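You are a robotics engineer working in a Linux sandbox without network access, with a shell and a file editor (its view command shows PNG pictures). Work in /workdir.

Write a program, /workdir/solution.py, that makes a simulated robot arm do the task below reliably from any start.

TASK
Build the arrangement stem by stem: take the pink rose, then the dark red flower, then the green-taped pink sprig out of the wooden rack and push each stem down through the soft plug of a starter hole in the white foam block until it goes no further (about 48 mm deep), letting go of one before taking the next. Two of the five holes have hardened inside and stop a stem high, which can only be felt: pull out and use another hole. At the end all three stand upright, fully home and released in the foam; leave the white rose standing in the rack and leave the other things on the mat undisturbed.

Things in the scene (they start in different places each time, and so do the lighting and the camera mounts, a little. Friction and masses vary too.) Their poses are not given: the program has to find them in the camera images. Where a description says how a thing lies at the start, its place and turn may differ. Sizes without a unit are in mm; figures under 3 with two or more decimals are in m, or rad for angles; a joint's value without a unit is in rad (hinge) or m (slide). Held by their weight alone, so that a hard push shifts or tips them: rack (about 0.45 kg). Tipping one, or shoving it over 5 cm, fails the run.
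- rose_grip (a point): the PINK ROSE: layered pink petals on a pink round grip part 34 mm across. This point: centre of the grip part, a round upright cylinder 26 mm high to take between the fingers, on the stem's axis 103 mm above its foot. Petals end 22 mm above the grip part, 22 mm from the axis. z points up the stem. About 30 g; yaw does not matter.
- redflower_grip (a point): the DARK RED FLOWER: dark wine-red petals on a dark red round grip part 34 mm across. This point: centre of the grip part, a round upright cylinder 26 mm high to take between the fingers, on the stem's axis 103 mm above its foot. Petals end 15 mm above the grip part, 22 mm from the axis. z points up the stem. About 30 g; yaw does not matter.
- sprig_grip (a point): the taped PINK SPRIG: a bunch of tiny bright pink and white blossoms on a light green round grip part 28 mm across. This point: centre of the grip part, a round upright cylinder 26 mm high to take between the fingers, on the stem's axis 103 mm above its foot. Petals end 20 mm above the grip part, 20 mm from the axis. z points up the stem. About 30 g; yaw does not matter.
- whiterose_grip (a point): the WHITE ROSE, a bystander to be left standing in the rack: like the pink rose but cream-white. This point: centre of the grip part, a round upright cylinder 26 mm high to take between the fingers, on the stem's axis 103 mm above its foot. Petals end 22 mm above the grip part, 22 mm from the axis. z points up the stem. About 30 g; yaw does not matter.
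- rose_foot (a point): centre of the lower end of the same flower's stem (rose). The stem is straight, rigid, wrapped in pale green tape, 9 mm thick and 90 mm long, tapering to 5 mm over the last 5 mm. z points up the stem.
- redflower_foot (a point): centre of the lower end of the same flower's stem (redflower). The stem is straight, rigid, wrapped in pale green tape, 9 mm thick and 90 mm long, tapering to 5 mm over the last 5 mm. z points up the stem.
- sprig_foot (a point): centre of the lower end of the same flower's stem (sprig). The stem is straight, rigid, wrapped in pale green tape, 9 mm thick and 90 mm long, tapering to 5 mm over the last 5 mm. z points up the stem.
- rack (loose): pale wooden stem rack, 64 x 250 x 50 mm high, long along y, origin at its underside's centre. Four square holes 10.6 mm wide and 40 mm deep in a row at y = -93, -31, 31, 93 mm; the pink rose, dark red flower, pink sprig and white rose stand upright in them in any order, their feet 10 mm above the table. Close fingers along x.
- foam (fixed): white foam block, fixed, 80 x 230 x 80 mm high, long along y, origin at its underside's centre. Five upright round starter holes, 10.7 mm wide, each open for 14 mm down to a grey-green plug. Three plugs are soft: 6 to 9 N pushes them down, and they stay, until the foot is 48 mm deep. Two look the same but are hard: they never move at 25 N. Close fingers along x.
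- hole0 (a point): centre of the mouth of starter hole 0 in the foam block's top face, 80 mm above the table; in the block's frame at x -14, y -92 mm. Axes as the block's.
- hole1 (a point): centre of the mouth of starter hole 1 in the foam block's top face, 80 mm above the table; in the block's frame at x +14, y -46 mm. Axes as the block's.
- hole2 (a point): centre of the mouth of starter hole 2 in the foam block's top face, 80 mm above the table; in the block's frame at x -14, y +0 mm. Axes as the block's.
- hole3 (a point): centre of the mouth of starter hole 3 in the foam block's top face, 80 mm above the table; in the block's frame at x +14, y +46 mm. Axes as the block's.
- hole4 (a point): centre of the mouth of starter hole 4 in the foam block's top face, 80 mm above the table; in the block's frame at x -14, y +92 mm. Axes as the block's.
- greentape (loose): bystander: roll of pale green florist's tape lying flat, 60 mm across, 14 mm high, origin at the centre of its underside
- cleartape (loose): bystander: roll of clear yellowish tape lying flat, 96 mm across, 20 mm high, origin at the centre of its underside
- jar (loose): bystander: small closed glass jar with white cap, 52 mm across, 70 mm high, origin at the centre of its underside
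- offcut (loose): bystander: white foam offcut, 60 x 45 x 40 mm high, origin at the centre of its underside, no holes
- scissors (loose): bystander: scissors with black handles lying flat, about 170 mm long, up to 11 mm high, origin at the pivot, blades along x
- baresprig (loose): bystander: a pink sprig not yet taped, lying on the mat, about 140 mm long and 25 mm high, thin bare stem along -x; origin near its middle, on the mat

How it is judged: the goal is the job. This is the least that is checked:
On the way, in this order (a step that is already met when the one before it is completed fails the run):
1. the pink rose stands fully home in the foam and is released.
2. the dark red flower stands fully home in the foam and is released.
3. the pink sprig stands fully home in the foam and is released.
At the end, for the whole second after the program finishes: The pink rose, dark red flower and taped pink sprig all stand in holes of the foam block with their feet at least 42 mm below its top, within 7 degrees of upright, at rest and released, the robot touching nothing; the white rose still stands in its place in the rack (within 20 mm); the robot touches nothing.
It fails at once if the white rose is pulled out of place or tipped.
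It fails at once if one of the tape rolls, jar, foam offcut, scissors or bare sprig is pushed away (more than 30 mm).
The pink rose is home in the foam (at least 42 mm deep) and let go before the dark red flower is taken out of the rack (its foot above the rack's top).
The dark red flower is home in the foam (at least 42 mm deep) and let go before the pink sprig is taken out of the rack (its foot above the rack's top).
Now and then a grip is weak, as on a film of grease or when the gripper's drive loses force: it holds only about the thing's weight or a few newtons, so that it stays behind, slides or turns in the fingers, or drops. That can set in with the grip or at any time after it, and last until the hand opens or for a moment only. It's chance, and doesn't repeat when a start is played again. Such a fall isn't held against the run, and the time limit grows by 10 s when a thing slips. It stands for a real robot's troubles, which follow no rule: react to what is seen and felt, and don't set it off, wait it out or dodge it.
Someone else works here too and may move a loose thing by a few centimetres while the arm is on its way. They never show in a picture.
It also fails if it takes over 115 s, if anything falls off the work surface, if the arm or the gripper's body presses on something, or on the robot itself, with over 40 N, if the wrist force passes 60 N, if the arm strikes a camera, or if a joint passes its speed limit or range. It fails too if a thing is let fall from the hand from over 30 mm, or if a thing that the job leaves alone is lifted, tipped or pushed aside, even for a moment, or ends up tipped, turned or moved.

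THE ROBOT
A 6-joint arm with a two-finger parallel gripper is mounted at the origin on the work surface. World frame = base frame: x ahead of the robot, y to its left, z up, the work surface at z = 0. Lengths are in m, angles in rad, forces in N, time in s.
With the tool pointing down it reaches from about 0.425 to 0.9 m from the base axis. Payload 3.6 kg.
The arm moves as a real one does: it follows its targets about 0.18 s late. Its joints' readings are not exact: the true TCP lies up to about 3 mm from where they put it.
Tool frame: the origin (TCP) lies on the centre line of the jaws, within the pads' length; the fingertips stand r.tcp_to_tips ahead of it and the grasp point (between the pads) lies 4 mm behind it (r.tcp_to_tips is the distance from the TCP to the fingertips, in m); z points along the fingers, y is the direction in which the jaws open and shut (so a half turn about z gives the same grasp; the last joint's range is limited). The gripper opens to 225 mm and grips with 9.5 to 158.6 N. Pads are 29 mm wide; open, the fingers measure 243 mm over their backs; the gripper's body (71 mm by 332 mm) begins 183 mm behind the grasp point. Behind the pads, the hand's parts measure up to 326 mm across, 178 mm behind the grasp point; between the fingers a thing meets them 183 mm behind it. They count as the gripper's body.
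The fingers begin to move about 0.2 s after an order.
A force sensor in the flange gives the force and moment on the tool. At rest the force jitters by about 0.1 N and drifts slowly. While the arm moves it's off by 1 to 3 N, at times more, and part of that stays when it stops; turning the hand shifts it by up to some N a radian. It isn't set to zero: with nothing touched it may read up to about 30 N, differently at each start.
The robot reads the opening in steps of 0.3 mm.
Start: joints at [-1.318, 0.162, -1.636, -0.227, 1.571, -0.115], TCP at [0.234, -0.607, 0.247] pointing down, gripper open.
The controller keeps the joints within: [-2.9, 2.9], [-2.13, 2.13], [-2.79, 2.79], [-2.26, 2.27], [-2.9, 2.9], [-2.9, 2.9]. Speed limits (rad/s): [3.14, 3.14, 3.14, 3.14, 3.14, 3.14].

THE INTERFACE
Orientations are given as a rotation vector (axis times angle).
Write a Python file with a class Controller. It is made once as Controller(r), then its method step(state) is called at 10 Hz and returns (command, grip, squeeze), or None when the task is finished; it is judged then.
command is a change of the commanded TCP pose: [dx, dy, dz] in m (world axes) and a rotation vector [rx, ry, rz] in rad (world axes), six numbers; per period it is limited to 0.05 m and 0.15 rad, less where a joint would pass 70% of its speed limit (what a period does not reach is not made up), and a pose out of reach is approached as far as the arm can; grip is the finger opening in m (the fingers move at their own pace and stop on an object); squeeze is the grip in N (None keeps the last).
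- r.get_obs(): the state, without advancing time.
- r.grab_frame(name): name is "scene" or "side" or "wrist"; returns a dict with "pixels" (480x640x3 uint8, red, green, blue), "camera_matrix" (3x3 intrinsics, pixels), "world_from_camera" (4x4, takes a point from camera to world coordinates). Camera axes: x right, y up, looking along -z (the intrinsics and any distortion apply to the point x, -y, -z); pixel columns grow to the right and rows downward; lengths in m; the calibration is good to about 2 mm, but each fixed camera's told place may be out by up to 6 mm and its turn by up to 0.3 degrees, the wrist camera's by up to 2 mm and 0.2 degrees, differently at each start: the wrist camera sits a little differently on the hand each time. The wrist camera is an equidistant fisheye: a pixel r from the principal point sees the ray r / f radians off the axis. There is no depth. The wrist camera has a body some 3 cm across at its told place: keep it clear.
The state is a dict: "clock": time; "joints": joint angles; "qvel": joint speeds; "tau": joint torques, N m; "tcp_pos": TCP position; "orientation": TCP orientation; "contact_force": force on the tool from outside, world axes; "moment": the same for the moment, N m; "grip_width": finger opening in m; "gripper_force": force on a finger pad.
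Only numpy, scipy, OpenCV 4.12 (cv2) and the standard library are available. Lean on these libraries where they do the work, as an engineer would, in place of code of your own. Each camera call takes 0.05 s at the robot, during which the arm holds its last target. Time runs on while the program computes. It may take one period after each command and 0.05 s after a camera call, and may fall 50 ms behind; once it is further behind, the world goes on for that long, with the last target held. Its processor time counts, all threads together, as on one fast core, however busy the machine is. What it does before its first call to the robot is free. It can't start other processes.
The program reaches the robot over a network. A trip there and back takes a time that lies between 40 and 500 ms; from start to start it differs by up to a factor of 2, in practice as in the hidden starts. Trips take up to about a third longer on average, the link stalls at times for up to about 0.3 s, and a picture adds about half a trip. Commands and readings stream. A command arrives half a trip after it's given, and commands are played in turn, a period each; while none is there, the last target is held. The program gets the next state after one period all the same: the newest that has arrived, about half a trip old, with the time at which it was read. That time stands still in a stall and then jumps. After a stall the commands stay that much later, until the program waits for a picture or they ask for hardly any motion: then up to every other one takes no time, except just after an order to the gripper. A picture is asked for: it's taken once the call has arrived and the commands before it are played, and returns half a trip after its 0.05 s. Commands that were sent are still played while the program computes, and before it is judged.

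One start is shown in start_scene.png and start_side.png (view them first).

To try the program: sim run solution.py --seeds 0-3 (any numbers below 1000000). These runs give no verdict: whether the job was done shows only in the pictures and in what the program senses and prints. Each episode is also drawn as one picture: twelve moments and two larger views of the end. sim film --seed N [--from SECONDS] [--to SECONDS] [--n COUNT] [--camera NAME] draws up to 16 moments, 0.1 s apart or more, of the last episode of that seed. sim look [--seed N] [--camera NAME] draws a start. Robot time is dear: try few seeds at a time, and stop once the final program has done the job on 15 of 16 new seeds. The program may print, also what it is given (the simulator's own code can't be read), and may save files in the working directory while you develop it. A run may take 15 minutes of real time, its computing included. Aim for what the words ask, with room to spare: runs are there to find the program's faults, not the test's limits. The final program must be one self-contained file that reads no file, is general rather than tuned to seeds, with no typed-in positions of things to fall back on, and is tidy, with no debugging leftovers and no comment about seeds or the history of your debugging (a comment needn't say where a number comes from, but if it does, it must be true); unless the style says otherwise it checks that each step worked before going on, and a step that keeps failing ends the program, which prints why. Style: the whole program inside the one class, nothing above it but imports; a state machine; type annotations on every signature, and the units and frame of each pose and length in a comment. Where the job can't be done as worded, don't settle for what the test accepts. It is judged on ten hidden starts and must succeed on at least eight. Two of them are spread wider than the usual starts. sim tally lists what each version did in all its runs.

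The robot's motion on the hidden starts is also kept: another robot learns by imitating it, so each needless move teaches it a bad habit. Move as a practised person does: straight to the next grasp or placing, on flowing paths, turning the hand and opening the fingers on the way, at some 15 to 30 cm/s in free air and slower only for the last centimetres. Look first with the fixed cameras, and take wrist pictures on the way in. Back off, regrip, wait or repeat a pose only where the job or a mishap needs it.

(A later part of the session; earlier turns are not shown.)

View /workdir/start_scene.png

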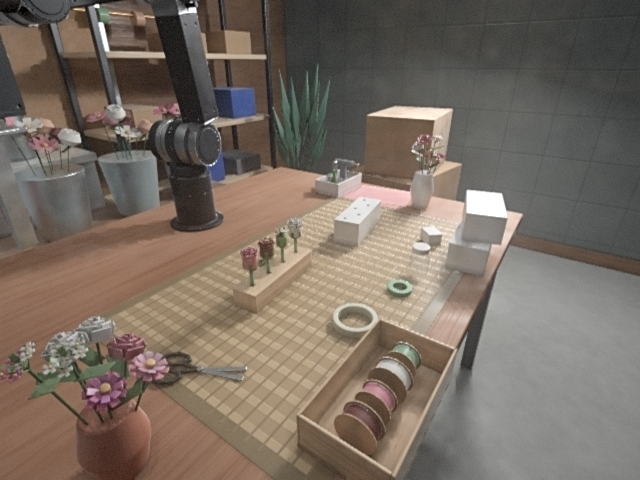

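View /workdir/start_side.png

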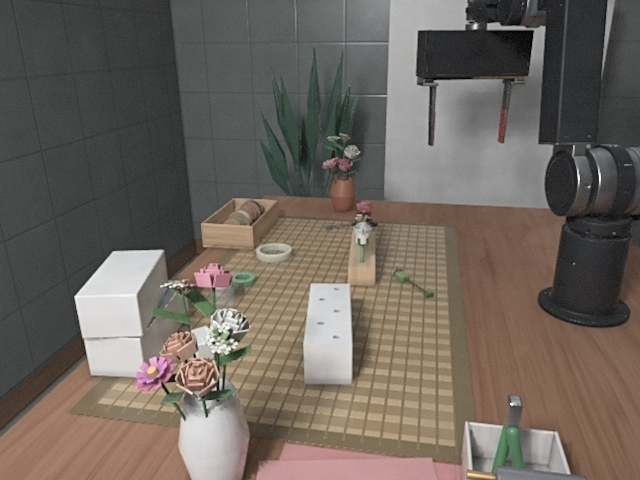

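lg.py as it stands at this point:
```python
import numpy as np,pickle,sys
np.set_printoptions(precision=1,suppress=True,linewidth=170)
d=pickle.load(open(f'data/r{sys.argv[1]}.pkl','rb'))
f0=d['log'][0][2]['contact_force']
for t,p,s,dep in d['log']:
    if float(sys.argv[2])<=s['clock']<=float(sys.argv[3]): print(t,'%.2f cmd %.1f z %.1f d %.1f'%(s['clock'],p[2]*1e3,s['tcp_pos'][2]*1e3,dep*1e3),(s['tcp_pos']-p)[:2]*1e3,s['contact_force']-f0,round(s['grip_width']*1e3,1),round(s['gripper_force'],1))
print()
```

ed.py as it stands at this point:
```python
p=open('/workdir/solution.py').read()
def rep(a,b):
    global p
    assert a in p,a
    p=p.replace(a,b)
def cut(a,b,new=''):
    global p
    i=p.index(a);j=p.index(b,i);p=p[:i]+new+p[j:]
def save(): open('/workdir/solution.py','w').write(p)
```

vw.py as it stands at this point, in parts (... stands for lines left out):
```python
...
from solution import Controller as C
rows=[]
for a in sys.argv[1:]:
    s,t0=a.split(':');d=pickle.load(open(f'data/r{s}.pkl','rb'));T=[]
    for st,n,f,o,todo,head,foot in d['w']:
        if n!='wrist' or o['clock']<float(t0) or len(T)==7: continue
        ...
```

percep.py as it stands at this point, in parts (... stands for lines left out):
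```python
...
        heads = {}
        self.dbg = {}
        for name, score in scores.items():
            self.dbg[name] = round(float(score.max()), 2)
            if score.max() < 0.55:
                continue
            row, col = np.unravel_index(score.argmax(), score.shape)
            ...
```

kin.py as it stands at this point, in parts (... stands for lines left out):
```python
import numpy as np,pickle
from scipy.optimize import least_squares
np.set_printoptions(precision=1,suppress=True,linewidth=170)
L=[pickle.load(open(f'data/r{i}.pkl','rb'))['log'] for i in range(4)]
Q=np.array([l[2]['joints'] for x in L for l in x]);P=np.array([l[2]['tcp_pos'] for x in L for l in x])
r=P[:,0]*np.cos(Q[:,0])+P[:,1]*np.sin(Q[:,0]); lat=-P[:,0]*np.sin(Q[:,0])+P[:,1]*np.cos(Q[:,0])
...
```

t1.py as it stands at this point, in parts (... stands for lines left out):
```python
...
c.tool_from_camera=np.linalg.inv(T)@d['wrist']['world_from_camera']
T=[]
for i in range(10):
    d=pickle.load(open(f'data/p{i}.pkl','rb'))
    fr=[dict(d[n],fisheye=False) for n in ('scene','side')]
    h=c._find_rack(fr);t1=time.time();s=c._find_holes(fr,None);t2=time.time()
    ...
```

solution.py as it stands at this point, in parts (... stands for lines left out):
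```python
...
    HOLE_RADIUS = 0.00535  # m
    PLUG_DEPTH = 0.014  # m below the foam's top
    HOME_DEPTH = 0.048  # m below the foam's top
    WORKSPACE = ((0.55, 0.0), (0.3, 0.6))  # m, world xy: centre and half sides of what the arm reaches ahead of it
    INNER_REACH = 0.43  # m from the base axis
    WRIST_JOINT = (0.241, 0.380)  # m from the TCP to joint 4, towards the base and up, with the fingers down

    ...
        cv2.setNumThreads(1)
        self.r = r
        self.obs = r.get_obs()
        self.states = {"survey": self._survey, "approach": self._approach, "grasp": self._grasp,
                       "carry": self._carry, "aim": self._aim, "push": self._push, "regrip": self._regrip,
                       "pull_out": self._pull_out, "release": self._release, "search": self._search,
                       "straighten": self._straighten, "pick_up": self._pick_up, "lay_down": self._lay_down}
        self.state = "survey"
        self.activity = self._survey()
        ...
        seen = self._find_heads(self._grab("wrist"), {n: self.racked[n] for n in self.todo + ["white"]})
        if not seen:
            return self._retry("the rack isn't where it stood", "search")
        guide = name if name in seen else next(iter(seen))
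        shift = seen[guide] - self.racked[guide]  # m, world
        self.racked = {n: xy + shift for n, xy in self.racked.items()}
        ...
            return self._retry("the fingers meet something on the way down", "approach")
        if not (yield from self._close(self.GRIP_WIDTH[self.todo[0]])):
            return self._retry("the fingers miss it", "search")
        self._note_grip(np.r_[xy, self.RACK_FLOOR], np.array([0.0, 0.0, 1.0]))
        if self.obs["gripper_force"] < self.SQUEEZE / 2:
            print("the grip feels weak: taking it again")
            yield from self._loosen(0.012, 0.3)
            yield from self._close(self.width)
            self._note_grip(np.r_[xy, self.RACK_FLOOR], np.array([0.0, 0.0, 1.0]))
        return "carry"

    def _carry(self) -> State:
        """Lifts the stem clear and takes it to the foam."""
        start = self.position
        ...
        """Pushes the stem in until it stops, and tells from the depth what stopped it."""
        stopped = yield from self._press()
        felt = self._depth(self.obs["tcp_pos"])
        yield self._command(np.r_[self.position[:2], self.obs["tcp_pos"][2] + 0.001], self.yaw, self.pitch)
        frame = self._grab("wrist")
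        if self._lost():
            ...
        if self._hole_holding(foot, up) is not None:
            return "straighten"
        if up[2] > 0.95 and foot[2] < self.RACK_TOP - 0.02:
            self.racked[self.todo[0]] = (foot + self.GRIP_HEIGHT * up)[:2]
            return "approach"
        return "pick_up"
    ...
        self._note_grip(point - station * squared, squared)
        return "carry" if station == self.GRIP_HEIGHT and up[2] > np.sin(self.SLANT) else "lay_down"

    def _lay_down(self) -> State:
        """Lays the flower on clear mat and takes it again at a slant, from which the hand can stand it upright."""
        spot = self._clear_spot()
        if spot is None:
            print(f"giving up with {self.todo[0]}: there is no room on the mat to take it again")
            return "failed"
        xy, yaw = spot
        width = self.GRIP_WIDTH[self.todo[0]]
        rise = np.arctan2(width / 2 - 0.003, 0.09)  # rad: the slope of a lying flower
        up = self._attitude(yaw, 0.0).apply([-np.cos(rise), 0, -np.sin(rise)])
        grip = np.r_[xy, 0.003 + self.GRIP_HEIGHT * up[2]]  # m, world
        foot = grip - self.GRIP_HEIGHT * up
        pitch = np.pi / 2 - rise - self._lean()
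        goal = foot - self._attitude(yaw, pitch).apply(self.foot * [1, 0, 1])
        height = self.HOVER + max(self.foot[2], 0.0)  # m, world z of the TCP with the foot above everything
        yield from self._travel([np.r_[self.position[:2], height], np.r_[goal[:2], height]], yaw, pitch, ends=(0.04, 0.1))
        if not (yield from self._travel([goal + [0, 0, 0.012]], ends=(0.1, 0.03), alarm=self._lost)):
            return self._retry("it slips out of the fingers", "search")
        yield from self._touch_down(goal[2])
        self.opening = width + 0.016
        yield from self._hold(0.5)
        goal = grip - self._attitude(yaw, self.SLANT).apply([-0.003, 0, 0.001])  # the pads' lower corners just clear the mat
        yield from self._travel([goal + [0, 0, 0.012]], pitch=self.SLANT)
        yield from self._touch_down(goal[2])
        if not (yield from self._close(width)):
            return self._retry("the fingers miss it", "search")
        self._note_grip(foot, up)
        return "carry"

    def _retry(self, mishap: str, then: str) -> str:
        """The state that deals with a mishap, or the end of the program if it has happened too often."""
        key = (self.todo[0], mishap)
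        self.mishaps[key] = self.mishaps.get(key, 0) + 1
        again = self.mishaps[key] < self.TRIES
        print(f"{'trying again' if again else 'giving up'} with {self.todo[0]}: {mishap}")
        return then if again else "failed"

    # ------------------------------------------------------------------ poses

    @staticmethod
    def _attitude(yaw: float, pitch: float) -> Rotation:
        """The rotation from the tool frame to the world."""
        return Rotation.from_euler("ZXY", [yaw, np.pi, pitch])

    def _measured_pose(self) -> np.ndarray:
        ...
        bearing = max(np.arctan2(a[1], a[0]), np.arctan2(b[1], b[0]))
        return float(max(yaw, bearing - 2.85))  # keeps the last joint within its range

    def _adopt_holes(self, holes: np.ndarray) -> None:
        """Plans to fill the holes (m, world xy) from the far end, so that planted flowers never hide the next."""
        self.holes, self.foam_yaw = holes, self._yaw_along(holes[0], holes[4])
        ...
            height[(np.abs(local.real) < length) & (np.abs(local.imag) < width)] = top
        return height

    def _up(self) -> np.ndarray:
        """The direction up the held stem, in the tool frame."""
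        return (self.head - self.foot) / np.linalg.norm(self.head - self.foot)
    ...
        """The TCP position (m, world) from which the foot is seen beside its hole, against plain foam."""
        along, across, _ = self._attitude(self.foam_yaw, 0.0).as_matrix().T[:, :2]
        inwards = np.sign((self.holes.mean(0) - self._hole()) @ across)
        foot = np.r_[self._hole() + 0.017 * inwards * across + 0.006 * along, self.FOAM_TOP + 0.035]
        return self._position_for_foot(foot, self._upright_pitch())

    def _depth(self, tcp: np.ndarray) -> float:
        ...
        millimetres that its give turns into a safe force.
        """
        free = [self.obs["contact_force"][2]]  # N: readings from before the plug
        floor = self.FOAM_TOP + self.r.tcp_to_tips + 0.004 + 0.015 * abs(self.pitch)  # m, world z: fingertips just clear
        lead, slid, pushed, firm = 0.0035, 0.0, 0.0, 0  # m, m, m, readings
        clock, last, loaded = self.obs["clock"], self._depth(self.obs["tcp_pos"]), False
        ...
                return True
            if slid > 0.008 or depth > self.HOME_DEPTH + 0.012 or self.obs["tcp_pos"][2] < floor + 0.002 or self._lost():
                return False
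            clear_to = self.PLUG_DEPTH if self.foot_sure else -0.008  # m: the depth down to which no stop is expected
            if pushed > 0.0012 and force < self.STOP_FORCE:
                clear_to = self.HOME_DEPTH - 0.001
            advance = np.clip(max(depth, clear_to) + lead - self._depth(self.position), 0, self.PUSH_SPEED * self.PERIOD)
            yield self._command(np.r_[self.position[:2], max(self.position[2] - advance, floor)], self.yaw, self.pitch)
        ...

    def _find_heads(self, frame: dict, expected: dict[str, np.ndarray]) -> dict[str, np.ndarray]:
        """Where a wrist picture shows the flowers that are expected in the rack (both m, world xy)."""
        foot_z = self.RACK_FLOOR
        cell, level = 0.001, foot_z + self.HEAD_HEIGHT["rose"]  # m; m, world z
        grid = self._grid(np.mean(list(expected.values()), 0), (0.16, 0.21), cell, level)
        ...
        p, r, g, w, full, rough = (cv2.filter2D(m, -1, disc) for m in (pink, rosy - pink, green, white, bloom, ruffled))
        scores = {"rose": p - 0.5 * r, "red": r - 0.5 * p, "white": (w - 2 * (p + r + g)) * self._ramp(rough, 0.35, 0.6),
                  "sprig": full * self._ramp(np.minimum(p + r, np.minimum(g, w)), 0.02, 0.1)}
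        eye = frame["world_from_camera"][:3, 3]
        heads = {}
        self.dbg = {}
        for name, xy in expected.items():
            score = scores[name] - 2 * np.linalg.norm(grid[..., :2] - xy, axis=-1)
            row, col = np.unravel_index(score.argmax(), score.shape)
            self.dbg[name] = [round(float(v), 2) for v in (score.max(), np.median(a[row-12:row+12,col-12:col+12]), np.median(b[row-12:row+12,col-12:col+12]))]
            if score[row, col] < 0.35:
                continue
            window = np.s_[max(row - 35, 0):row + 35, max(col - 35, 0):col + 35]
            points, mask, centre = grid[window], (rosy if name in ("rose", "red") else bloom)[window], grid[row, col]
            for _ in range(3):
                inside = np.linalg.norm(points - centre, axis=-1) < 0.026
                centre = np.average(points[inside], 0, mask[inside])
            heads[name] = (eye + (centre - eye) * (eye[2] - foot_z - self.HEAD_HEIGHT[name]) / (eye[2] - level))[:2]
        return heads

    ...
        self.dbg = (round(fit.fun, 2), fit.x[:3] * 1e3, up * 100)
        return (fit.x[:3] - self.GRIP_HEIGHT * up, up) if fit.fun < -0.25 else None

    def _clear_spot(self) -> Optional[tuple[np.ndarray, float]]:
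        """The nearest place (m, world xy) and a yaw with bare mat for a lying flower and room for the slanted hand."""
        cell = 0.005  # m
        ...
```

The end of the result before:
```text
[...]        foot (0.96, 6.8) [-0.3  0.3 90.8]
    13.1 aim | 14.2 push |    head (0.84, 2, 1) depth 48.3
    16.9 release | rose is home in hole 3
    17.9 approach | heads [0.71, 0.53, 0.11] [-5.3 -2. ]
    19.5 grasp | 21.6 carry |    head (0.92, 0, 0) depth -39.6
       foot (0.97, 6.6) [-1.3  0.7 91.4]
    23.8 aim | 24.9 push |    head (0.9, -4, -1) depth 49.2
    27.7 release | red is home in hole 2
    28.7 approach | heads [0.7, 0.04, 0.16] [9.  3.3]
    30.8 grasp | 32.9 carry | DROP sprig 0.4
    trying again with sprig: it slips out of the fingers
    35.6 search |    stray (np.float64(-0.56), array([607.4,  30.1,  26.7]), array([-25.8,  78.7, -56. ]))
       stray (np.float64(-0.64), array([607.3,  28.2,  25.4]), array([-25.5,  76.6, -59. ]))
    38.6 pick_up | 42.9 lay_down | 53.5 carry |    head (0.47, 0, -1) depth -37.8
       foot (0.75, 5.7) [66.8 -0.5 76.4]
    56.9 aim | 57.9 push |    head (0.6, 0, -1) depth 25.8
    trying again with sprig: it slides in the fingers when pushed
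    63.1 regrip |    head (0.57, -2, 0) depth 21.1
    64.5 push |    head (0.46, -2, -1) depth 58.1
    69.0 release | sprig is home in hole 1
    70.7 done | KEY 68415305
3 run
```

```bash
cd /workdir; cat > pk.py <<'E'
import numpy as np,pickle,sys
for a in sys.argv[1:]:
    L=pickle.load(open(f'data/r{a}.pkl','rb'))['log'];f0=L[0][2]['contact_force'];o=[]
    for t,p,s,d in L:
        f=np.linalg.norm(s['contact_force']-f0)
        if not o or o[-1][0]!=t:o.append([t,0,0])
        if f>o[-1][2]:o[-1][1:]=round(s['clock'],1),round(f)
    print(a,[x for x in o if x[2]>9])
E
python3 pk.py 7 8 9; python3 lg.py 9 58.5 69.8 | awk 'NR%2'; cp $(ls -t pics/film_*_9.png | head -1) m1.png
cat > vs.py <<'E'
import cv2,numpy as np,pickle,sys
from solution import Controller as C
T=[]
for a in sys.argv[1:]:
    s,t0=a.split(':');d=pickle.load(open(f'data/r{s}.pkl','rb'));k=0
    for st,n,f,o,todo,head,foot in d['w']:
        if n!='wrist' or o['clock']<float(t0) or k==8: continue
        k+=1
        im=cv2.resize(f['pixels'][140:360,200:420],None,fx=2,fy=2,interpolation=cv2.INTER_CUBIC);cv2.putText(im,'%s %.1f'%(st,o['clock']),(5,20),0,.7,(0,0,255))
        P=[]
        if 'foot' in f: P=[C._project(dict(f,world_from_camera=d['X']),f['foot']),C._project(f,np.r_[f['hole'],.08])]
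        if f.get('stray') is not None: P=[C._project(f,f['stray'][0]+s*f['stray'][1]) for s in (0,.103)]
        for u in P: cv2.circle(im,tuple(np.round((u-[200,140]+.5)*2-.5).astype(int).tolist()),2,(255,255,0),-1)
        T.append(im)
    T+=[0*T[0]]*(-len(T)%4)
cv2.imwrite('m0.png',np.vstack([np.hstack(T[i:i+4]) for i in range(0,len(T),4)])[...,::-1])
E
python3 vs.py 9:38 8:24
```

View /workdir/m0.png

```text
7 [['push', 12.6, 19], ['release', 13.3, 26], ['push', 46.4, 17], ['pull_out', 46.5, 19], ['push', 54.8, 21], ['release', 54.9, 17]]
8 [['lay_down', 22.4, 10], ['carry', 26.4, 11], ['push', 34.5, 18], ['pull_out', 35.4, 14], ['push', 41.2, 19], ['pull_out', 41.3, 17], ['push', 49.5, 26], ['release', 49.6, 27]]
9 [['push', 11.4, 20], ['pull_out', 12.2, 23], ['push', 16.8, 21], ['release', 17.8, 23], ['push', 27.6, 28], ['release', 28.3, 35], ['lay_down', 48.2, 58], ['push', 68.8, 24], ['release', 69.0, 27]]
push 58.58 cmd 183.2 z 186.7 d -5.3 [-0.2 -0.6] [-0.1 -0.5 -1.5] 27.4 20.0
push 58.77 cmd 182.4 z 186.2 d -4.8 [-0.4 -0.5] [-0.2 -0.6 -1.1] 27.4 20.0
push 58.98 cmd 180.6 z 184.4 d -3.0 [-0.5 -0.5] [-0.4 -0.7 -1.5] 27.4 20.0
push 59.18 cmd 179.2 z 183.0 d -1.6 [-0.5 -0.4] [-0.1 -0.7 -1.7] 27.4 20.0
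push 59.38 cmd 178.2 z 182.0 d -0.6 [-0.4 -0.3] [-0.6 -0.8 -1.2] 27.4 20.0
push 59.58 cmd 176.4 z 180.2 d 1.2 [-0.4 -0.2] [-0.2 -0.6 -1.7] 27.4 20.0
push 59.78 cmd 175.3 z 179.1 d 2.4 [-0.4 -0.3] [-0.  -0.4 -1.4] 27.4 20.0
push 59.98 cmd 173.8 z 177.6 d 3.8 [-0.4 -0.2] [-0.4 -0.3 -1. ] 27.4 20.0
push 60.18 cmd 172.4 z 176.2 d 5.2 [-0.4 -0.3] [-0.6 -0.6 -1.4] 27.4 20.0
push 60.38 cmd 171.2 z 175.0 d 6.4 [-0.4 -0.3] [-0.3 -0.8 -1.1] 27.4 20.0
push 60.58 cmd 169.6 z 173.4 d 8.0 [-0.4 -0.3] [-0.6 -0.3 -1.1] 27.4 20.0
push 60.78 cmd 168.3 z 172.1 d 9.3 [-0.4 -0.3] [-0.6 -0.8 -1.2] 27.4 20.0
push 60.98 cmd 167.5 z 171.3 d 10.1 [-0.4 -0.2] [-0.5 -0.7 -0.8] 27.4 20.0
push 61.18 cmd 166.0 z 169.8 d 11.6 [-0.4 -0.3] [-0.6 -1.1 -1.5] 27.4 20.0
push 61.38 cmd 164.5 z 168.3 d 13.1 [-0.4 -0.2] [-0.6 -0.5 -1.4] 27.4 20.0
push 61.58 cmd 163.4 z 167.2 d 14.2 [-0.4 -0.3] [-0.3 -0.7 -1.5] 27.4 20.0
push 61.78 cmd 161.8 z 165.6 d 15.8 [-0.4 -0.3] [ 0.1 -0.9 -1.5] 27.4 20.0
push 61.98 cmd 160.6 z 164.4 d 17.0 [-0.4 -0.2] [-0.1 -0.5 -1.4] 27.4 20.0
push 62.18 cmd 159.1 z 162.9 d 18.5 [-0.4 -0.3] [ 0.1 -0.8 -1.6] 27.4 20.0
push 62.38 cmd 157.8 z 161.6 d 19.9 [-0.4 -0.3] [ 0.  -0.2 -1.8] 27.4 20.0
push 62.58 cmd 156.4 z 160.2 d 21.2 [-0.4 -0.3] [-0.2 -0.8 -1.6] 27.4 20.0
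push 62.77 cmd 155.0 z 158.8 d 22.6 [-0.4 -0.2] [-0.1 -0.6 -1.3] 27.4 20.0
push 62.97 cmd 158.5 z 157.5 d 24.0 [-0.5 -0.4] [-0.  -0.4 -1.2] 27.4 20.0
regrip 63.67 cmd 158.5 z 155.6 d 25.8 [-0.1 -0.5] [-1.5 -0.4  5. ] 27.4 20.0
regrip 63.88 cmd 158.5 z 155.7 d 25.8 [-0.1 -0.5] [-1.5 -0.7  4.8] 27.4 20.0
regrip 64.08 cmd 158.5 z 155.6 d 25.8 [-0.2 -0.5] [ 0.1 -0.9 -0.1] 31.9 0.0
regrip 64.27 cmd 158.5 z 156.3 d 25.1 [ 0.7 -0.4] [-1.  -0.6 -2. ] 39.9 0.0
push 64.47 cmd 156.8 z 157.9 d 23.5 [1.7 0.2] [-0.6 -0.9 -2. ] 27.4 19.8
push 65.15 cmd 156.5 z 160.6 d 20.9 [2.6 0.3] [-0.7 -0.9 -1.9] 27.4 19.9
push 65.35 cmd 155.9 z 160.6 d 20.8 [2.6 0.3] [-0.7 -0.9 -2.1] 27.4 19.9
push 65.55 cmd 155.3 z 160.6 d 20.8 [2.6 0.3] [-0.4 -0.9 -1.9] 27.4 19.9
push 65.74 cmd 154.7 z 160.6 d 20.8 [2.6 0.3] [-0.6 -0.9 -1.8] 27.4 19.9
push 65.94 cmd 152.8 z 158.7 d 22.8 [0.4 0.5] [ 2.  -0.6 -1. ] 27.4 19.8
push 66.15 cmd 151.5 z 157.4 d 24.0 [0.4 0.4] [ 1.9 -0.3  6. ] 27.4 19.9
push 66.34 cmd 147.4 z 156.1 d 25.4 [0.4 0.4] [ 1.8 -0.3  6.1] 27.4 19.9
push 66.53 cmd 140.4 z 155.1 d 26.3 [0.5 0.4] [ 2.  -0.4  6.1] 27.4 19.9
push 66.74 cmd 133.4 z 153.7 d 27.7 [0.5 0.4] [ 1.7 -0.4  6.1] 27.4 19.9
push 66.95 cmd 128.5 z 149.0 d 32.4 [0.5 0.4] [ 0.8 -0.8  6.8] 27.4 19.9
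push 67.15 cmd 128.5 z 142.3 d 39.1 [0.5 0.4] [ 1.6 -0.8  6.3] 27.4 19.9
push 67.34 cmd 128.5 z 135.7 d 45.8 [0.5 0.4] [2.2 0.3 6. ] 27.4 19.9
push 67.55 cmd 125.4 z 131.3 d 50.1 [0.4 0.4] [ 2.  -0.3  6. ] 27.4 19.9
push 67.75 cmd 124.5 z 130.7 d 50.7 [0.5 0.4] [ 1.6 -0.3  5.6] 27.4 19.9
push 67.95 cmd 123.4 z 129.9 d 51.5 [0.5 0.4] [ 1.5 -0.3  6. ] 27.4 19.9
push 68.14 cmd 121.4 z 127.9 d 53.6 [0.5 0.4] [ 1.4 -0.4  5.5] 27.4 19.9
push 68.34 cmd 120.1 z 126.6 d 54.8 [0.5 0.4] [ 1.7 -0.4  5.8] 27.4 19.9
push 68.54 cmd 118.9 z 125.4 d 56.0 [0.5 0.4] [ 1.8 -0.7  6. ] 27.4 19.9
push 68.74 cmd 117.7 z 124.2 d 57.2 [1.  0.3] [-1.  -0.6 17.5] 27.4 20.0
release 68.95 cmd 125.0 z 123.8 d 57.6 [1.7 0.2] [-2.9 -1.  27. ] 27.7 20.2
release 69.72 cmd 125.0 z 123.5 d 57.9 [2.  1.6] [ 0.3 -1.5 21.7] 27.7 19.8
```

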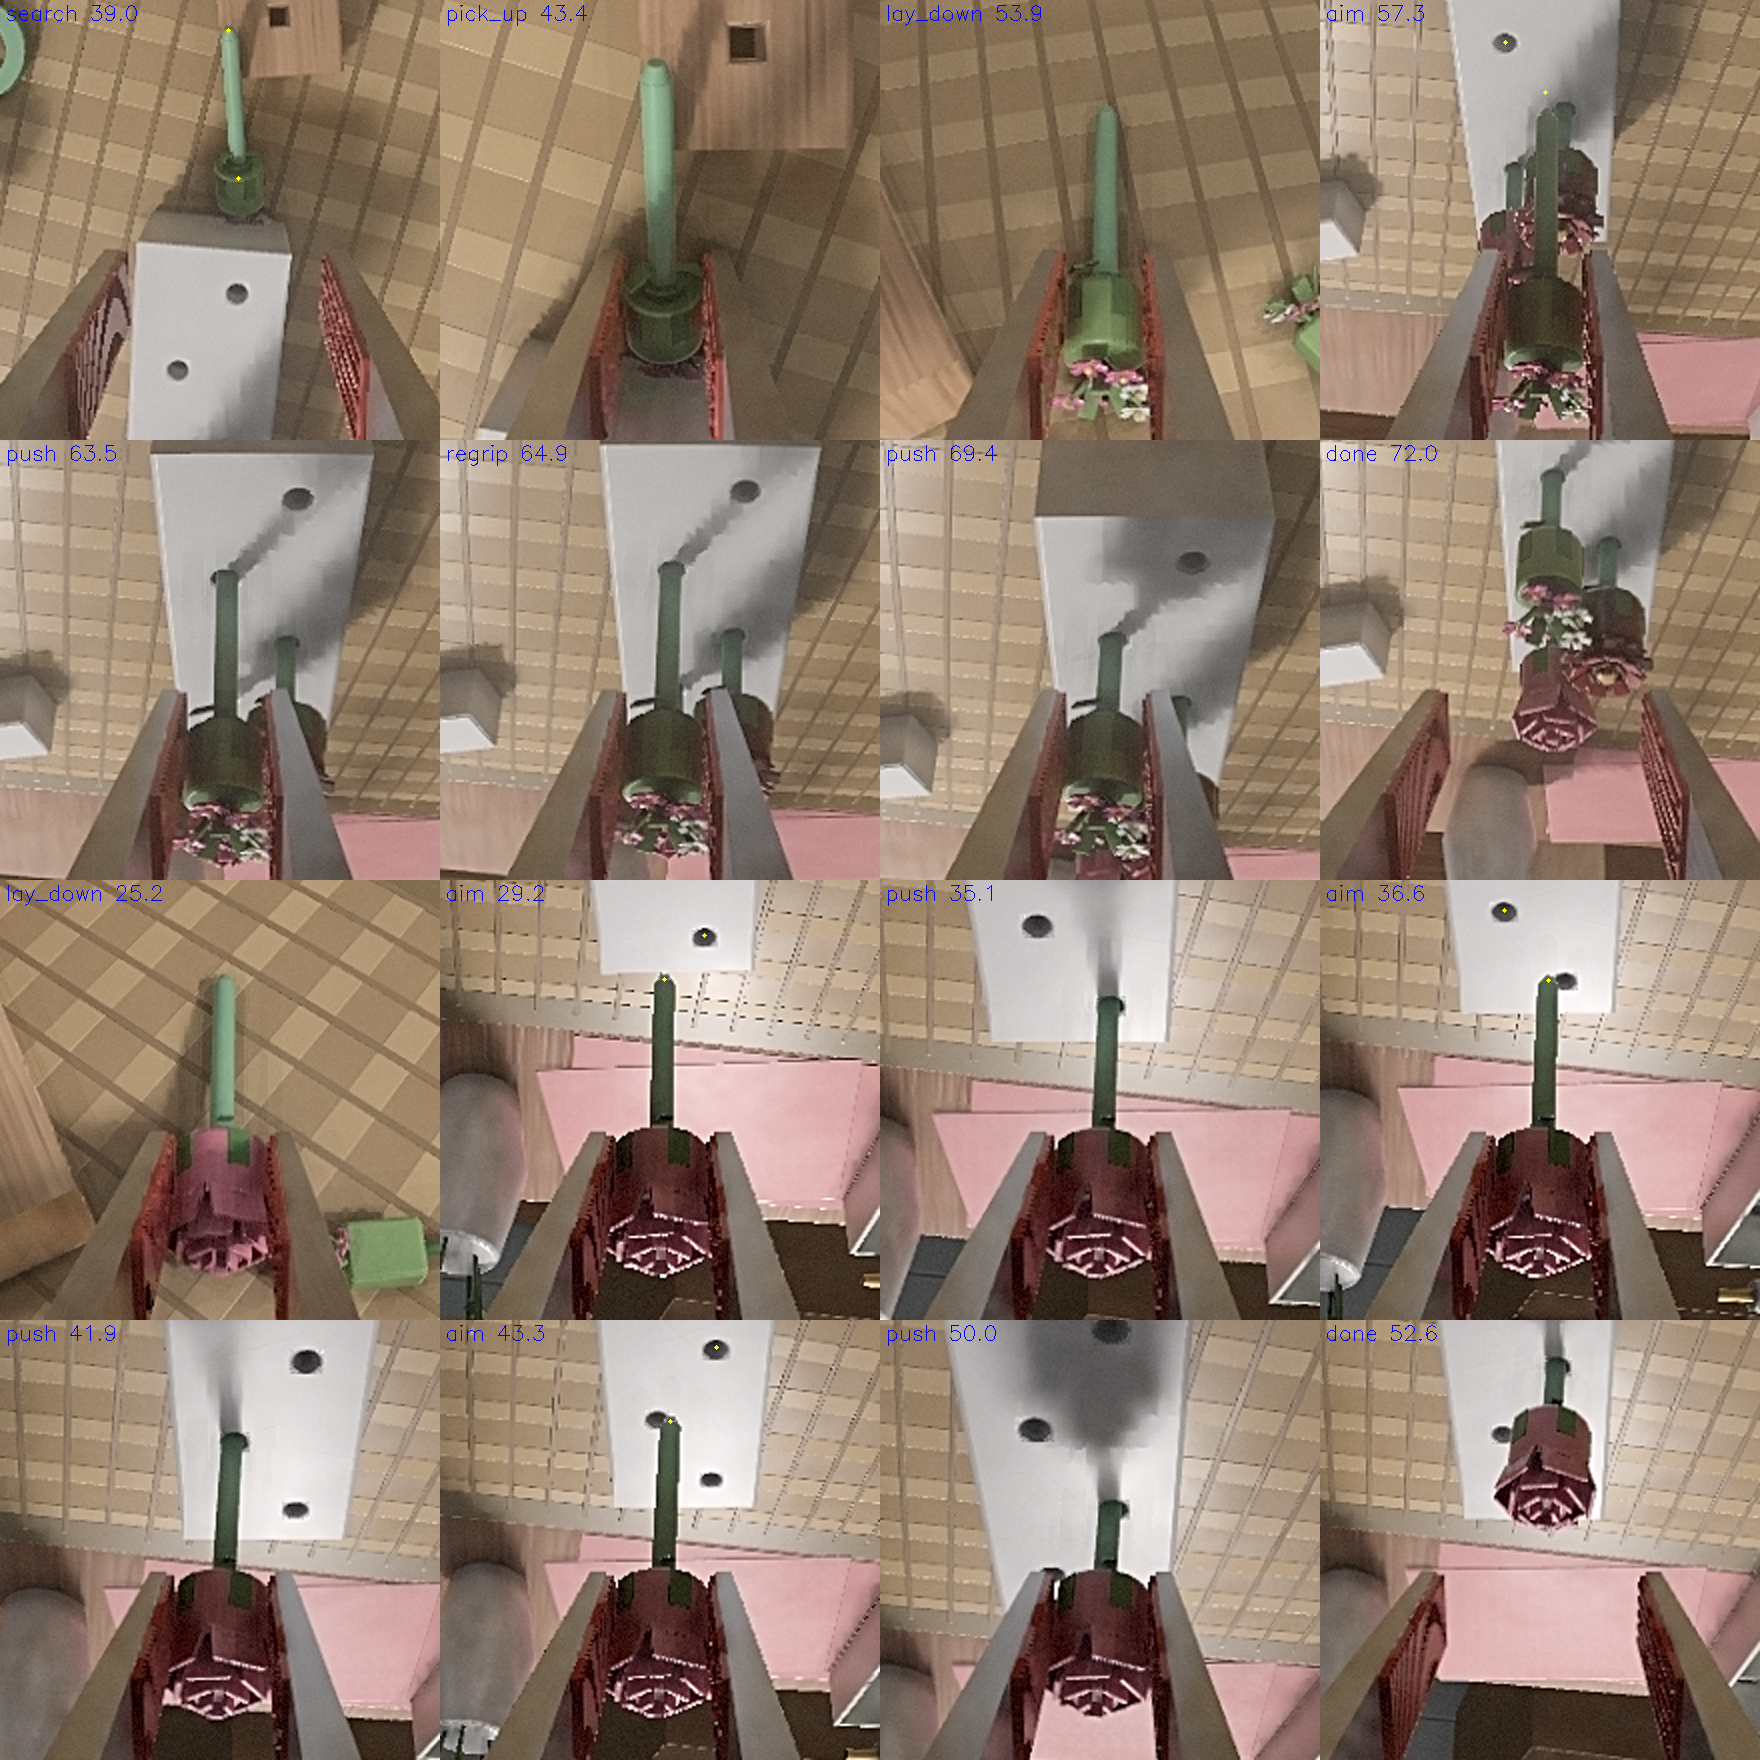

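```bash
cd /workdir; cat > e2.py <<'E'
from ed import *
rep('''"approach": self._approach, "grasp": self._grasp,
                       "carry": self._carry, "aim": self._aim, "push": self._push, "regrip": self._regrip,
                       "pull_out": self._pull_out, "release": self._release, "search": self._search,
                       "straighten": self._straighten, "pick_up": self._pick_up, "lay_down": self._lay_down}''',
'''"approach": self._approach, "descend": self._descend,
                       "grip": self._grip, "carry": self._carry, "aim": self._aim, "push": self._push,
                       "pull_out": self._pull_out, "release": self._release, "regrip": self._regrip,
                       "search": self._search, "straighten": self._straighten, "pick_up": self._pick_up,
                       "lay_down": self._lay_down, "take_slanted": self._take_slanted}''')
cut("        guide = name if","    def _carry",'''        if self._follow_rack(seen) > 0.02:
            return self._retry("the rack has moved", "approach")
        return "descend" if name in seen else self._retry("it isn't in the rack", "search")

    def _descend(self) -> State:
        """Lowers the open fingers round the grip part."""
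        xy = self.racked[self.todo[0]]
        self.free_force = self.obs["contact_force"]
        path = [np.r_[xy, self.HOVER - 0.03], np.r_[xy, self.RACK_FLOOR + self.GRIP_HEIGHT - self.BITE]]
        if (yield from self._travel(path, blend=0.015, ends=(0.12, 0.05), alarm=self._bumped)):
            return "grip"
        return self._retry("the fingers meet something on the way down", "approach")

    def _grip(self) -> State:
        """Closes the fingers and checks the grip while the rack still holds the flower."""
        if not (yield from self._close(self.GRIP_WIDTH[self.todo[0]])):
            return self._retry("the fingers miss it", "search")
        self._note_grip(np.r_[self.racked[self.todo[0]], self.RACK_FLOOR], self.UPRIGHT)
        if self.obs["gripper_force"] > self.SQUEEZE / 2:
            return "carry"
        yield from self._loosen(0.012, 0.3)
        return self._retry("the grip feels weak", "grip")

''')
rep("np.array([0.0, 0.0, 1.0])","self.UPRIGHT")
rep("    WORKSPACE =","    UPRIGHT = np.array([0.0, 0.0, 1.0])  # world\n    WORKSPACE =")
rep("    def _adopt_holes",'''    def _follow_rack(self, seen: dict[str, np.ndarray]) -> float:
        """Moves the rack onto the flowers seen (m, world xy), exactly onto the first; returns how far (m) it went."""
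        old, new = (np.array([places[name] for name in seen]) @ [1, 1j] for places in (self.racked, seen))  # x + iy
        agree = np.abs(np.abs(new - new[0]) - np.abs(old - old[0])) < 0.012
        turn = np.angle(np.vdot((old - old[0])[agree], (new - new[0])[agree]))  # rad
        for name, xy in self.racked.items():
            place = new[0] + (xy @ [1, 1j] - old[0]) * np.exp(1j * turn)
            self.racked[name] = np.array([place.real, place.imag])
        self.rack_yaw = self._yaw_along(self.racked["rose"], self.racked["white"])
        return float(abs(new[0] - old[0]))

    def _adopt_holes''')
rep("self.racked[self.todo[0]] = (foot + self.GRIP_HEIGHT * up)[:2]","self._follow_rack({self.todo[0]: (foot + self.GRIP_HEIGHT * up)[:2]})")
rep('self.obs["tcp_pos"][2] + 0.001], self.yaw','self.obs["tcp_pos"][2] + 0.002], self.yaw')
cut("    def _lay_down","    def _retry",'''    def _lay_down(self) -> State:
        """Lays the flower on bare mat, turned so that the hand can take it at a slant."""
        spot = self._clear_spot()
        if spot is None:
            print(f"giving up with {self.todo[0]}: there is no room on the mat to take it again")
            return "failed"
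        xy, yaw = spot
        width = self.GRIP_WIDTH[self.todo[0]]
        slope = np.arctan2(width / 2 - 0.003, 0.09)  # rad, of a flower lying on its foot and its grip part's edge
        up = self._attitude(yaw, 0.0).apply([-np.cos(slope), 0, -np.sin(slope)])
        grip = np.r_[xy, 0.003 + self.GRIP_HEIGHT * up[2]]  # m, world
        self.stray = (grip - self.GRIP_HEIGHT * up, up)
        pitch = float(np.clip(np.pi / 2 - slope - self._lean(), -0.35, self.SLANT))
        attitude = self._attitude(yaw, pitch)
        goal = grip - attitude.apply((self.foot + self.GRIP_HEIGHT * self._up()) * [1, 0, 1])  # m, world
        goal[2] = max(goal[2], self._fingertip_drop(pitch), 0.003 - attitude.apply(self.foot)[2])
        height = self.HOVER + max(self.foot[2], 0.0)  # m, world z of the TCP with the foot above everything
        path = [np.r_[self.position[:2], height], np.r_[goal[:2], height]]
        if not ((yield from self._travel(path, yaw, pitch, ends=(0.04, 0.1), alarm=self._lost))
                and (yield from self._travel([goal + [0, 0, 0.012]], ends=(0.1, 0.03), alarm=self._lost))):
            return self._retry("it slips out of the fingers", "search")
        yield from self._touch_down(goal[2])
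        self.width = width
        yield from self._loosen(0.016, 0.5)
        return "take_slanted"

    def _take_slanted(self) -> State:
        """Swings the open fingers round the lying flower and grips it so that the hand can stand it upright."""
        foot, up = self.stray
        # Gripped at this point (m, tool), the grip part is on the pads while their lower corners just clear the mat.
        from_foot = self.GRIP_HEIGHT * up - self._attitude(self.yaw, self.SLANT).apply([-0.003, 0, 0.001])
        yield from self._travel([foot + from_foot + [0, 0, 0.016]], pitch=self.SLANT)
        foot = self._find_lying_foot(self._grab("wrist"), foot)
        if foot is None:
            return self._retry("it has rolled away", "search")
        yield from self._travel([foot + from_foot + [0, 0, 0.008]], ends=(0.03, 0.03))
        yield from self._touch_down((foot + from_foot)[2])
        if not (yield from self._close(self.width)):
            return self._retry("the fingers miss it", "search")
        self._note_grip(foot, up)
        return "carry"

''')
rep("    def _up(self)",'''    def _fingertip_drop(self, pitch: float) -> float:
        """How far (m) the fingers' lowest corner is below the TCP at a pitch."""
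        return float(self.r.tcp_to_tips * np.cos(pitch) + self.PAD_WIDTH / 2 * abs(np.sin(pitch)))

    def _up(self)''')
rep("    INNER_REACH =","    PAD_WIDTH = 0.029  # m\n    INNER_REACH =")
rep("self.r.tcp_to_tips + 0.004 + 0.015 * abs(self.pitch)  # m, world z: fingertips just clear","self._fingertip_drop(self.pitch) + 0.004  # m, world z: the lowest the TCP may go")
rep("        foot = np.r_[self._hole() + 0.017 * inwards * across + 0.006 * along, self.FOAM_TOP + 0.035]\n        return self._position_for_foot(foot, self._upright_pitch())",
'''        pitch, gap = self._upright_pitch(), 0.033  # rad; m from the foot down to the foam
        sight = self._attitude(0.0, pitch).apply(self.tool_from_camera[:3, 3] - self.foot)  # from foot to camera
        beside = 0.017 * inwards * across + gap * sight[0] / sight[2] * along  # m, world xy
        return self._position_for_foot(np.r_[self._hole() + beside, self.FOAM_TOP + gap], pitch)''')
rep("clear_to = self.PLUG_DEPTH if self.foot_sure else -0.008  # m: the depth down to which no stop is expected",
"clear_to = self.PLUG_DEPTH if self.foot_sure else -0.008  # m: the depth down to which no stop is expected\n            if force < self.SLIP_FORCE and not self.foot_sure:\n                clear_to = max(clear_to, depth + 0.002)")
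rep("    def _clear_spot",'''    def _find_lying_foot(self, frame: dict, expected: np.ndarray) -> Optional[np.ndarray]:
        """Where the stem lying along tool x ends, near where it is expected to (both m, world)."""
        strip = expected + self._grid((0, 0), (0.035, 0.015), 0.0005, 0.0) @ self._attitude(self.yaw, 0.0).as_matrix().T
        a, b, _ = self._chroma(self._sample(frame, frame["pixels"], strip))
        on_stem = (0.4 * b - a > 0.03).sum(1) >= 4
        if on_stem.all() or not on_stem[0]:
            return None
        return strip[on_stem.argmin()].mean(0)

    def _clear_spot''')
cut("        foot_z = self.RACK_FLOOR","        eye = frame",'''        cell, level = 0.001, self.RACK_FLOOR + self.HEAD_HEIGHT["rose"]  # m; m, world z
        grid = self._grid(np.mean(list(expected.values()), 0), (0.16, 0.21), cell, level)
        a, b, light = self._chroma(self._sample(frame, frame["pixels"], grid))
        clear = self._sample(frame, self._clear_of_hand(frame), grid)
        rosy = self._ramp(a - b, 0.15, 0.35)
        green = self._ramp(0.4 * b - a, 0.02, 0.12)
        white = self._ramp(np.hypot(a, b), 0.24, 0.12)
        bloom = np.maximum.reduce([rosy, green, white, self._ramp(b, 0.18, 0.1), self._ramp(a, 0.1, 0.03)])  # not wood
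        ruffled = self._ramp(np.abs(light - cv2.blur(light, (7, 7))), 0.0, 0.1)
        # Each colour's share of what can be seen of a head-sized disc.
        disc = np.float32(self._disc(19)) / self._disc(19).sum()
        visible = np.maximum(cv2.filter2D(clear, -1, disc), 0.5)
        r, g, w, full, rough, warmth = (cv2.filter2D(m * clear, -1, disc) / visible
                                        for m in (rosy, green, white, bloom, ruffled, rosy * (a + b)))
        pink = self._ramp(warmth / np.maximum(r, 0.01), 0.58, 0.46)
        scores = {"rose": r * pink - 2 * g, "red": r * (1 - pink) - 2 * g,
                  "sprig": full * self._ramp(np.minimum(2 * r, g), 0.03, 0.12) * self._ramp(r, 0.5, 0.35),
                  "white": (w - 2 * (r + g)) * self._ramp(rough, 0.35, 0.6)}
''')
rep("(rosy if name in (\"rose\", \"red\") else bloom)[window], grid[row, col]","(clear * (rosy if name in (\"rose\", \"red\") else bloom))[window], grid[row, col]")
rep("            heads[name] = (eye + (centre - eye) * (eye[2] - foot_z - self.HEAD_HEIGHT[name]) / (eye[2] - level))[:2]",
"            further = (eye[2] - self.RACK_FLOOR - self.HEAD_HEIGHT[name]) / (eye[2] - level)\n            heads[name] = (eye + (centre - eye) * further)[:2]")
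cut("            self.dbg[name] = [","            if score[row","            self.dbg[name] = round(float(score.max()), 2)\n")
save()
E
python3 e2.py
cat > t2.py <<'E'
import numpy as np,pickle,cv2
from solution import Controller
np.set_printoptions(precision=0,suppress=True,linewidth=170)
c=Controller.__new__(Controller)
for i in range(3,10):
    d=pickle.load(open(f'data/r{i}.pkl','rb'));c.tool_from_camera=d['X']
    h=c._find_rack([d['w'][0][2],d['w'][1][2]])
    F=[(f,todo) for st,n,f,o,todo,*_ in d['w'] if st=='approach']+[(dict(pickle.load(open(f'data/p{i}.pkl','rb'))['w'][0][0],fisheye=True,opening=.07),list(c.ORDER))]
    for f,todo in F:
        v=c._find_heads(f,{n:h[n] for n in todo+['white']});print(i,[(n,c.dbg[n],str((v[n]-h[n])*1e3) if n in v else None) for n in c.dbg])
E
python3 t2.py
```

```text
3 [('rose', 0.97, '[-1. -1.]'), ('red', -0.0, None), ('sprig', -0.0, None), ('white', 0.99, '[-4. -8.]')]
3 [('red', 0.81, '[-1. -1.]'), ('sprig', 0.8, '[-2.  1.]'), ('white', 0.98, '[-0.  0.]')]
3 [('sprig', 0.81, '[0. 0.]'), ('white', 0.98, '[2. 1.]')]
3 [('rose', 0.96, '[ 1. -1.]'), ('red', -0.0, None), ('sprig', -0.0, None), ('white', 0.97, '[-6. -8.]')]
4 [('rose', 0.95, '[ 5. -7.]'), ('red', -0.0, None), ('sprig', 0.74, '[ 4. -5.]'), ('white', 0.29, None)]
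4 [('red', 0.7, '[ 1. -8.]'), ('sprig', 0.73, '[ 7. -5.]'), ('white', 0.96, '[ 4. -6.]')]
4 [('sprig', 0.72, '[ 6. -5.]'), ('white', 0.93, '[ 3. -8.]')]
4 [('rose', 0.96, '[ 9. -1.]'), ('red', 0.73, '[ 1. -6.]'), ('sprig', 0.73, '[ 7. -4.]'), ('white', 0.96, '[ 4. -5.]')]
5 [('rose', 0.95, '[-5. -1.]'), ('red', 0.79, '[-6.  2.]'), ('sprig', 0.82, '[-4. -3.]'), ('white', 0.97, '[-6.  1.]')]
5 [('red', 0.81, '[-5. -1.]'), ('sprig', -0.0, None), ('white', 0.98, '[-4. -2.]')]
5 [('sprig', 0.79, '[-5. -1.]'), ('white', 0.97, '[-5.  2.]')]
5 [('rose', -0.0, None), ('red', 0.8, '[-10.   0.]'), ('sprig', 0.38, '[  92. -138.]'), ('white', 0.07, None)]
6 [('rose', 0.97, '[-0. -0.]'), ('red', -0.0, None), ('sprig', 0.82, '[-1.  1.]'), ('white', 0.99, '[ 1. -2.]')]
6 [('red', 0.81, '[3. 1.]'), ('sprig', 0.79, '[-0.  2.]'), ('white', 0.98, '[2. 2.]')]
6 [('sprig', 0.8, '[-2.  1.]'), ('white', 0.06, None)]
6 [('rose', 0.96, '[1. 2.]'), ('red', 0.81, '[ 4. -0.]'), ('sprig', 0.8, '[ 0. -0.]'), ('white', 0.98, '[2. 1.]')]
7 [('rose', 0.96, '[-7.  2.]'), ('red', 0.79, '[-6.  4.]'), ('sprig', 0.79, '[-3.  7.]'), ('white', 0.97, '[-5.  6.]')]
7 [('red', 0.79, '[-6.  3.]'), ('sprig', 0.78, '[-3.  6.]'), ('white', 0.97, '[-5.  5.]')]
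7 [('rose', 0.04, None), ('red', 0.04, None), ('sprig', 0.76, '[-8.  4.]'), ('white', 0.98, '[-8.  2.]')]
8 [('rose', 0.98, '[-1. -3.]'), ('red', -0.0, None), ('sprig', -0.0, None), ('white', 1.0, '[-5. -8.]')]
8 [('rose', 0.98, '[4. 0.]'), ('red', 0.82, '[-3. -1.]'), ('sprig', 0.77, '[-2. -1.]'), ('white', 0.98, '[ 1. -1.]')]
9 [('rose', 0.94, '[ 4. -8.]'), ('red', -0.0, None), ('sprig', 0.71, '[ 8. -6.]'), ('white', 0.94, '[  1. -11.]')]
9 [('red', 0.7, '[ -2. -10.]'), ('sprig', 0.73, '[ 9. -6.]'), ('white', 0.93, '[ 1. -9.]')]
9 [('sprig', 0.7, '[ 7. -7.]'), ('white', 0.19, None)]
9 [('rose', 0.93, '[ 1. -8.]'), ('red', -0.0, None), ('sprig', 0.73, '[ 4. -5.]'), ('white', 0.2, None)]
```

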